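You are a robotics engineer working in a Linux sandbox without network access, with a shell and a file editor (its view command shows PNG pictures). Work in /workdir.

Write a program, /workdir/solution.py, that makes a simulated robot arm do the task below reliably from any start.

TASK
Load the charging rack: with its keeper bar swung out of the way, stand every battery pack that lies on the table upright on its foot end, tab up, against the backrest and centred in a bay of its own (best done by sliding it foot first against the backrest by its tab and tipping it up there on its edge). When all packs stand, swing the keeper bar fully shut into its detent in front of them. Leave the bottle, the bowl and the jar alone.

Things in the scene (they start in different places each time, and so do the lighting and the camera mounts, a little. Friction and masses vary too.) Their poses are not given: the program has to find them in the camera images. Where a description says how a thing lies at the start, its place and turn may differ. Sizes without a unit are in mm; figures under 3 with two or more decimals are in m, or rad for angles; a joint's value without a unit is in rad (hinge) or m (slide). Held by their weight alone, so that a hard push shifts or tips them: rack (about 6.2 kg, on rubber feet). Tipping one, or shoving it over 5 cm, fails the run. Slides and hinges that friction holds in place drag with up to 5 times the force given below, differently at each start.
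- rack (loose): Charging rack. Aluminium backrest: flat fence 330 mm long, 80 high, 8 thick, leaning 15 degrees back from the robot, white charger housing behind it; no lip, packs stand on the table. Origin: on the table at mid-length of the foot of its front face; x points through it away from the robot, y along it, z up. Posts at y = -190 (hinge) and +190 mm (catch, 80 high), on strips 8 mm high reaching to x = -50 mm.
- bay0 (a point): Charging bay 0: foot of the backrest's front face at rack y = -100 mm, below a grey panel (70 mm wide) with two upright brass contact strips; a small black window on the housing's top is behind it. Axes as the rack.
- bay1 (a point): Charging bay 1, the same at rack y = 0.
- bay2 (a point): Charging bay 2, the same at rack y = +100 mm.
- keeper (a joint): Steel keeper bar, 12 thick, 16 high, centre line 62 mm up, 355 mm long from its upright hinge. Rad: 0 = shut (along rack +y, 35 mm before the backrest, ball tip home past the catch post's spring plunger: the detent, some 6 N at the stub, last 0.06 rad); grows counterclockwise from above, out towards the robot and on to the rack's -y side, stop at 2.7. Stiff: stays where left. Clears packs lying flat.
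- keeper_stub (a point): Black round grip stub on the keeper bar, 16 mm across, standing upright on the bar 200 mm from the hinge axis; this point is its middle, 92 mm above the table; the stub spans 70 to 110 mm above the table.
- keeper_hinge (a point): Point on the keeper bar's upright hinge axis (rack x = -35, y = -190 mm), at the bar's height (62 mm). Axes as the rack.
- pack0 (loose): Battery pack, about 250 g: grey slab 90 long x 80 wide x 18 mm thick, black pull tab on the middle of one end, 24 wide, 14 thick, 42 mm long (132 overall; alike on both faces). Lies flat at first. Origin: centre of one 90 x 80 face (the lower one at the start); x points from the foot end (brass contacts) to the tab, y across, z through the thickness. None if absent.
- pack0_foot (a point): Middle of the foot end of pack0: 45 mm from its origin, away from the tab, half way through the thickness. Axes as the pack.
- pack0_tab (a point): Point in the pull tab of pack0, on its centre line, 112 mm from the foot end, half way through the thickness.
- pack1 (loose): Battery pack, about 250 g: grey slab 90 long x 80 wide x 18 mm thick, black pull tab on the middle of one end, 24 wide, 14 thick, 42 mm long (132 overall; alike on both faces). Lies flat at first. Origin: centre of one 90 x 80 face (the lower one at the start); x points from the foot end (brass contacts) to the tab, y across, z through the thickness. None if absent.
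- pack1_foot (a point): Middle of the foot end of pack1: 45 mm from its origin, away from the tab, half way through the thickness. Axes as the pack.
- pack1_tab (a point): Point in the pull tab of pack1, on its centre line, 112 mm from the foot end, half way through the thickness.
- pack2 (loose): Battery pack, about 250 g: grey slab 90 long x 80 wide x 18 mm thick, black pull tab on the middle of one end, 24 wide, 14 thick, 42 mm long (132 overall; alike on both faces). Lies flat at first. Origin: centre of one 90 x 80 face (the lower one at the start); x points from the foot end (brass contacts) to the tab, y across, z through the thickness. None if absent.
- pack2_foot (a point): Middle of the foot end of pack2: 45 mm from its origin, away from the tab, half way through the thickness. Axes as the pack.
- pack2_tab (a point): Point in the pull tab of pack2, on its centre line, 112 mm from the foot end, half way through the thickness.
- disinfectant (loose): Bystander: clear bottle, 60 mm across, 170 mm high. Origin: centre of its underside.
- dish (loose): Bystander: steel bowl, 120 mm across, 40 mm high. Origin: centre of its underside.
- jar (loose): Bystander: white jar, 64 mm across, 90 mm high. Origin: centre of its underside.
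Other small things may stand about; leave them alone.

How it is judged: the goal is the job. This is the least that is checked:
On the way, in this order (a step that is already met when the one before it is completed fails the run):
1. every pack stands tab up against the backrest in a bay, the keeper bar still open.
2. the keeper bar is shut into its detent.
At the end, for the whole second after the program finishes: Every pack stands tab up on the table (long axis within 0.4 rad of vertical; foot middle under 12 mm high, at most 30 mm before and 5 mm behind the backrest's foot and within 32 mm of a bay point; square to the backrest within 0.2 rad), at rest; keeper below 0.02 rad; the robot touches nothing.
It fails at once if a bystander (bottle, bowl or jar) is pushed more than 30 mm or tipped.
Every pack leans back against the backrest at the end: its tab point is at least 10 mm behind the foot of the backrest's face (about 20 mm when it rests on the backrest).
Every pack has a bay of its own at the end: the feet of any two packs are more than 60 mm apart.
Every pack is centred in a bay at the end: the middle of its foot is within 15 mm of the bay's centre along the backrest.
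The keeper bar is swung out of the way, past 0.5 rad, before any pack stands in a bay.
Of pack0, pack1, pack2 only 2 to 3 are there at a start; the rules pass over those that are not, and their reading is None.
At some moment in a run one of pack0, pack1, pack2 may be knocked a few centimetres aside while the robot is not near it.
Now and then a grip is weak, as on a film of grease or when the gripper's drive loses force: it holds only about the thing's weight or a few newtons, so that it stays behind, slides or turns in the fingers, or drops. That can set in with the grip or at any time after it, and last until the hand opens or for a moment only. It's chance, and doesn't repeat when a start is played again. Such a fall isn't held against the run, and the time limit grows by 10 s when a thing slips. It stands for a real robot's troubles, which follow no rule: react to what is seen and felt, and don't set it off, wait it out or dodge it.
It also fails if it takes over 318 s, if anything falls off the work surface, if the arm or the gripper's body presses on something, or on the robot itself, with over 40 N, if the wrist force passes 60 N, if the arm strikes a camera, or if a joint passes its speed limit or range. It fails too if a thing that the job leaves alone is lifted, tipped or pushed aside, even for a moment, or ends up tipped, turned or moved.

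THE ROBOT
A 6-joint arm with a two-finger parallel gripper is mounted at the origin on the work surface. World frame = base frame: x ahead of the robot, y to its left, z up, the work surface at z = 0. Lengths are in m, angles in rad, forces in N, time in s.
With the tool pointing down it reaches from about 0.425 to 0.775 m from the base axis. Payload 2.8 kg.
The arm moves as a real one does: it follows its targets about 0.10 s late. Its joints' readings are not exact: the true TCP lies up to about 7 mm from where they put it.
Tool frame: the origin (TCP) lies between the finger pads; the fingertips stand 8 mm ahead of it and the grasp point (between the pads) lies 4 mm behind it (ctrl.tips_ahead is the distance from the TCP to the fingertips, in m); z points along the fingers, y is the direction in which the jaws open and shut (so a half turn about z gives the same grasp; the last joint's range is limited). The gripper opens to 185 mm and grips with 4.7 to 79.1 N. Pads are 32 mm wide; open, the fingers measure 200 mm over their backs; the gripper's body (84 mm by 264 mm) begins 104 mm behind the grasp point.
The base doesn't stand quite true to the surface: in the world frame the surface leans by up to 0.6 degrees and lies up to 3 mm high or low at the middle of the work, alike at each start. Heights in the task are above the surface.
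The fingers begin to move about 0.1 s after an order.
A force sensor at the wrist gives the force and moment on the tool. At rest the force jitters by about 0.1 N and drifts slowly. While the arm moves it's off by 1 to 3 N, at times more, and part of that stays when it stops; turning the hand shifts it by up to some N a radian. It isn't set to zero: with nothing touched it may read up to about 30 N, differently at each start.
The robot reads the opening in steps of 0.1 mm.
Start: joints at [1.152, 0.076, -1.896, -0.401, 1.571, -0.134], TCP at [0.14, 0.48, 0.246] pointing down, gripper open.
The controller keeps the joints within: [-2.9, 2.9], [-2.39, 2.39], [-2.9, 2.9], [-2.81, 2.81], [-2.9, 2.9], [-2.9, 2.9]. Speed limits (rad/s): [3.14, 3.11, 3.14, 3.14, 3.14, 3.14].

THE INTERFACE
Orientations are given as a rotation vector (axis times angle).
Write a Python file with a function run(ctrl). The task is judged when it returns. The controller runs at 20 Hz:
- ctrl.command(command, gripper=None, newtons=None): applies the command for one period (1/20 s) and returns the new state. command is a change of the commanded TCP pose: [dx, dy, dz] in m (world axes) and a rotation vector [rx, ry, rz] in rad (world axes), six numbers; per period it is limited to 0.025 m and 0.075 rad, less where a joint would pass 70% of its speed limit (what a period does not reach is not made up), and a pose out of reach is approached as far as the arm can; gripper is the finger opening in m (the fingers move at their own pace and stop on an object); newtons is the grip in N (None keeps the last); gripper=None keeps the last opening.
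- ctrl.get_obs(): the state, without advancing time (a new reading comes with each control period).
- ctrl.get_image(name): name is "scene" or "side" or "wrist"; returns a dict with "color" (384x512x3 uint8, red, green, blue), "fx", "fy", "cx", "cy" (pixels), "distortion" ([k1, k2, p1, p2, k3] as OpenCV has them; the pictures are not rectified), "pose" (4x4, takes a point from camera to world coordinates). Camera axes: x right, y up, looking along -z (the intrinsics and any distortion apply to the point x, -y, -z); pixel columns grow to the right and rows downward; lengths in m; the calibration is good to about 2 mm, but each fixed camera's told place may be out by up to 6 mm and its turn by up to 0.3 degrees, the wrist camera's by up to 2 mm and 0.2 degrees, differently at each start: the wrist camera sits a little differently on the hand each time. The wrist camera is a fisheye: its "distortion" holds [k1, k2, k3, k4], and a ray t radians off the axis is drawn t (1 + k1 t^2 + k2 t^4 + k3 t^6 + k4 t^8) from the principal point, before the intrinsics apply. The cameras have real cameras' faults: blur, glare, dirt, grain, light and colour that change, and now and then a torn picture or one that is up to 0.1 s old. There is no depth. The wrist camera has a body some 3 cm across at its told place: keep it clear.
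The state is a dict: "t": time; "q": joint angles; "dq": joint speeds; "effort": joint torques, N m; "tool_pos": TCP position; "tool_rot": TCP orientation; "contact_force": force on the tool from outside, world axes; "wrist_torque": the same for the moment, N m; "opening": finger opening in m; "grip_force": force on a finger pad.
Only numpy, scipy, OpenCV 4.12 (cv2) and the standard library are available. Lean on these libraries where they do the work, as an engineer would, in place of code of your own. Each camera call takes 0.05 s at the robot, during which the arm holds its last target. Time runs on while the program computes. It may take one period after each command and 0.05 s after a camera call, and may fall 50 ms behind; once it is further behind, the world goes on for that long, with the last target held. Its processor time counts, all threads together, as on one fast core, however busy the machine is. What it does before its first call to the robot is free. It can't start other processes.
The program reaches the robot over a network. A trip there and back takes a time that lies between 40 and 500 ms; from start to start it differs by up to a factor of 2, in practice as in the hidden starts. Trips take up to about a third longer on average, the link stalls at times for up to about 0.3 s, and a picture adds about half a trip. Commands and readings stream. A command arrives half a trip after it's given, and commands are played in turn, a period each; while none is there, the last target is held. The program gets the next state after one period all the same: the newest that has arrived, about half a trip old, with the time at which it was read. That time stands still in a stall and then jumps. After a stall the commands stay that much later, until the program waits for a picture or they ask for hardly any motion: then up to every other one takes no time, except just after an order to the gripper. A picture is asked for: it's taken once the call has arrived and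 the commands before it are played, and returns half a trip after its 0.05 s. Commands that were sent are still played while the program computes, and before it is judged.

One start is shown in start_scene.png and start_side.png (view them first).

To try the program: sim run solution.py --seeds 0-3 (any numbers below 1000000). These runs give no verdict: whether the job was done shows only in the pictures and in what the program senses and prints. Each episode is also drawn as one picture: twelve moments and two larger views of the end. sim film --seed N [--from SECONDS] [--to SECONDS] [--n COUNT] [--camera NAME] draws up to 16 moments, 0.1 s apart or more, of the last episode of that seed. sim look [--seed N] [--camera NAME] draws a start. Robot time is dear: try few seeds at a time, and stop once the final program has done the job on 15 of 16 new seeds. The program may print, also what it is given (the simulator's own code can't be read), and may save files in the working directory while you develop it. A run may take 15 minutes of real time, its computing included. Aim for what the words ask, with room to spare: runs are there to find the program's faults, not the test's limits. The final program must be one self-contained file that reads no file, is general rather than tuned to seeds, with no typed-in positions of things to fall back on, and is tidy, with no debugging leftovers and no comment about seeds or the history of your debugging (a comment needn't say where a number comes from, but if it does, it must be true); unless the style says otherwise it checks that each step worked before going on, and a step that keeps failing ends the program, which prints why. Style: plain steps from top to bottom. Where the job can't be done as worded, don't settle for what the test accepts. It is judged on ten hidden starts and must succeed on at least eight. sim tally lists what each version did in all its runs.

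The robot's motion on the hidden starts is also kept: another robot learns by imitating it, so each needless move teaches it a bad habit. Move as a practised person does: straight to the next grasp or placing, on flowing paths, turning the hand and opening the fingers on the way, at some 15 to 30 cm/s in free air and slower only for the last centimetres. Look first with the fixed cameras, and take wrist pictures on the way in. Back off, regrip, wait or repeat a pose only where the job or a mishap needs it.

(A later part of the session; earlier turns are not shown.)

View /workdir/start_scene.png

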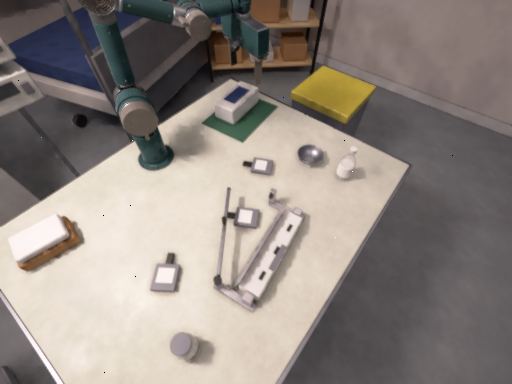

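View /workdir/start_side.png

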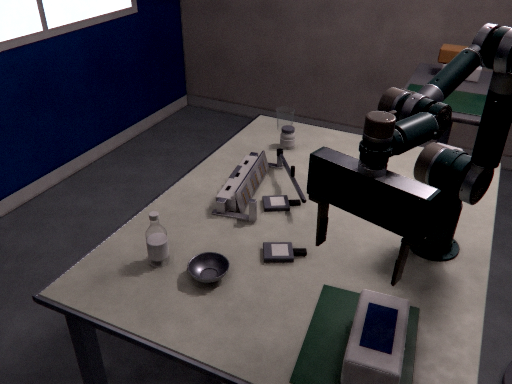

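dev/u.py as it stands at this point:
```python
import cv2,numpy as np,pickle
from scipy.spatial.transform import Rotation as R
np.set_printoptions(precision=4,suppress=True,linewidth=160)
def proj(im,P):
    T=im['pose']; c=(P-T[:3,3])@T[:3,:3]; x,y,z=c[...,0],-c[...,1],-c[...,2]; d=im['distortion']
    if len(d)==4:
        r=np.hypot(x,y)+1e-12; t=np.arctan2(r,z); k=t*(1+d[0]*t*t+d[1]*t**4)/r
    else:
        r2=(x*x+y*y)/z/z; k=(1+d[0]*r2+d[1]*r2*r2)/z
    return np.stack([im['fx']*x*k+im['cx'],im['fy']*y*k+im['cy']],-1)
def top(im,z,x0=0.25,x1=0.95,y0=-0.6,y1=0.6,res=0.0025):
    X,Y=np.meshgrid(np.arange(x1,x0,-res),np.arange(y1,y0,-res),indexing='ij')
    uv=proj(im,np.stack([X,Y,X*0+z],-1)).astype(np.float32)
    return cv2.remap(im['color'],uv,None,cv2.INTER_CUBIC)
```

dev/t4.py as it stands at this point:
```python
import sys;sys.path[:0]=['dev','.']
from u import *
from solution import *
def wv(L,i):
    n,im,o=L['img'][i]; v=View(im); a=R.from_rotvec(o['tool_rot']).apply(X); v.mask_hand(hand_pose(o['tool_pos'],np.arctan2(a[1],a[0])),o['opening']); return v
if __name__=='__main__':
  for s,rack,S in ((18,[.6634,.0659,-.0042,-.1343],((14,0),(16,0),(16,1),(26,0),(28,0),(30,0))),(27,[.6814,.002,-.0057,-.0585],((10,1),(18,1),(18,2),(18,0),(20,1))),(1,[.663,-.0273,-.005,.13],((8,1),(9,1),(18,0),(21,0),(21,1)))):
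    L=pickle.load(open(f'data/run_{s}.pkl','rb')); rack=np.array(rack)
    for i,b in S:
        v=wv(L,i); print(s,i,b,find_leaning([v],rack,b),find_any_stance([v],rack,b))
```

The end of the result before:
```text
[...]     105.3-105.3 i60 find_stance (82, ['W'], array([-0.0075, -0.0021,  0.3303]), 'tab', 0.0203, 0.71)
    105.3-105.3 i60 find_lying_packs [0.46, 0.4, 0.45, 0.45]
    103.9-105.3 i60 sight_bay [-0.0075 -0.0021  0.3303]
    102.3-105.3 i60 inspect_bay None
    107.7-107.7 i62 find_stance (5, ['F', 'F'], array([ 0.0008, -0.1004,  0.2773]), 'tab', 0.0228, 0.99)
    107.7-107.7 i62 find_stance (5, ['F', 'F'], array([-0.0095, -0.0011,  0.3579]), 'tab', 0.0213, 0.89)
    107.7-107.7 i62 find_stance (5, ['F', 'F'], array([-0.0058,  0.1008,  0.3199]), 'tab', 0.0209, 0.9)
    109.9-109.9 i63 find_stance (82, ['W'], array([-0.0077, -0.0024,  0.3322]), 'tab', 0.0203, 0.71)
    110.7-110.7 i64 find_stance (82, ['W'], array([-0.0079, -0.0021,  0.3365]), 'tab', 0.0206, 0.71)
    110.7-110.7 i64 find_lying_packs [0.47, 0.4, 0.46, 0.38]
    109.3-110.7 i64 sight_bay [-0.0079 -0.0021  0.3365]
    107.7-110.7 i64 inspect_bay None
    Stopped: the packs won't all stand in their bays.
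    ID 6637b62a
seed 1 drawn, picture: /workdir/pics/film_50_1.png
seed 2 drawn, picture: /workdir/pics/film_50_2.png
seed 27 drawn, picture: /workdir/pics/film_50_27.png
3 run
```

```bash
cd /workdir && cat > dev/crop.py <<'E'
import sys;sys.path[:0]=['dev','.']
from u import *
I=[]
for a in sys.argv[1:]:
    s,i=a.split(':'); L=pickle.load(open(f'data/run_{s}.pkl','rb')); im=L['img'][int(i)][1]['color'].astype(float); im=np.clip(im*220/np.percentile(im,95),0,255).astype(np.uint8)
    im=cv2.resize(im[0:270,76:436],None,fx=1.8,fy=1.8,interpolation=cv2.INTER_CUBIC); cv2.putText(im,a,(5,470),0,.8,(255,255,0),2); I.append(im)
while len(I)%3: I.append(I[0]*0)
cv2.imwrite('m.png',np.vstack([np.hstack(I[i:i+3]) for i in range(0,len(I),3)])[...,::-1])
E
python3 dev/crop.py 1:18 1:21 1:27 2:23 2:26 2:36 27:17 27:27 27:10
```

View /workdir/m.png

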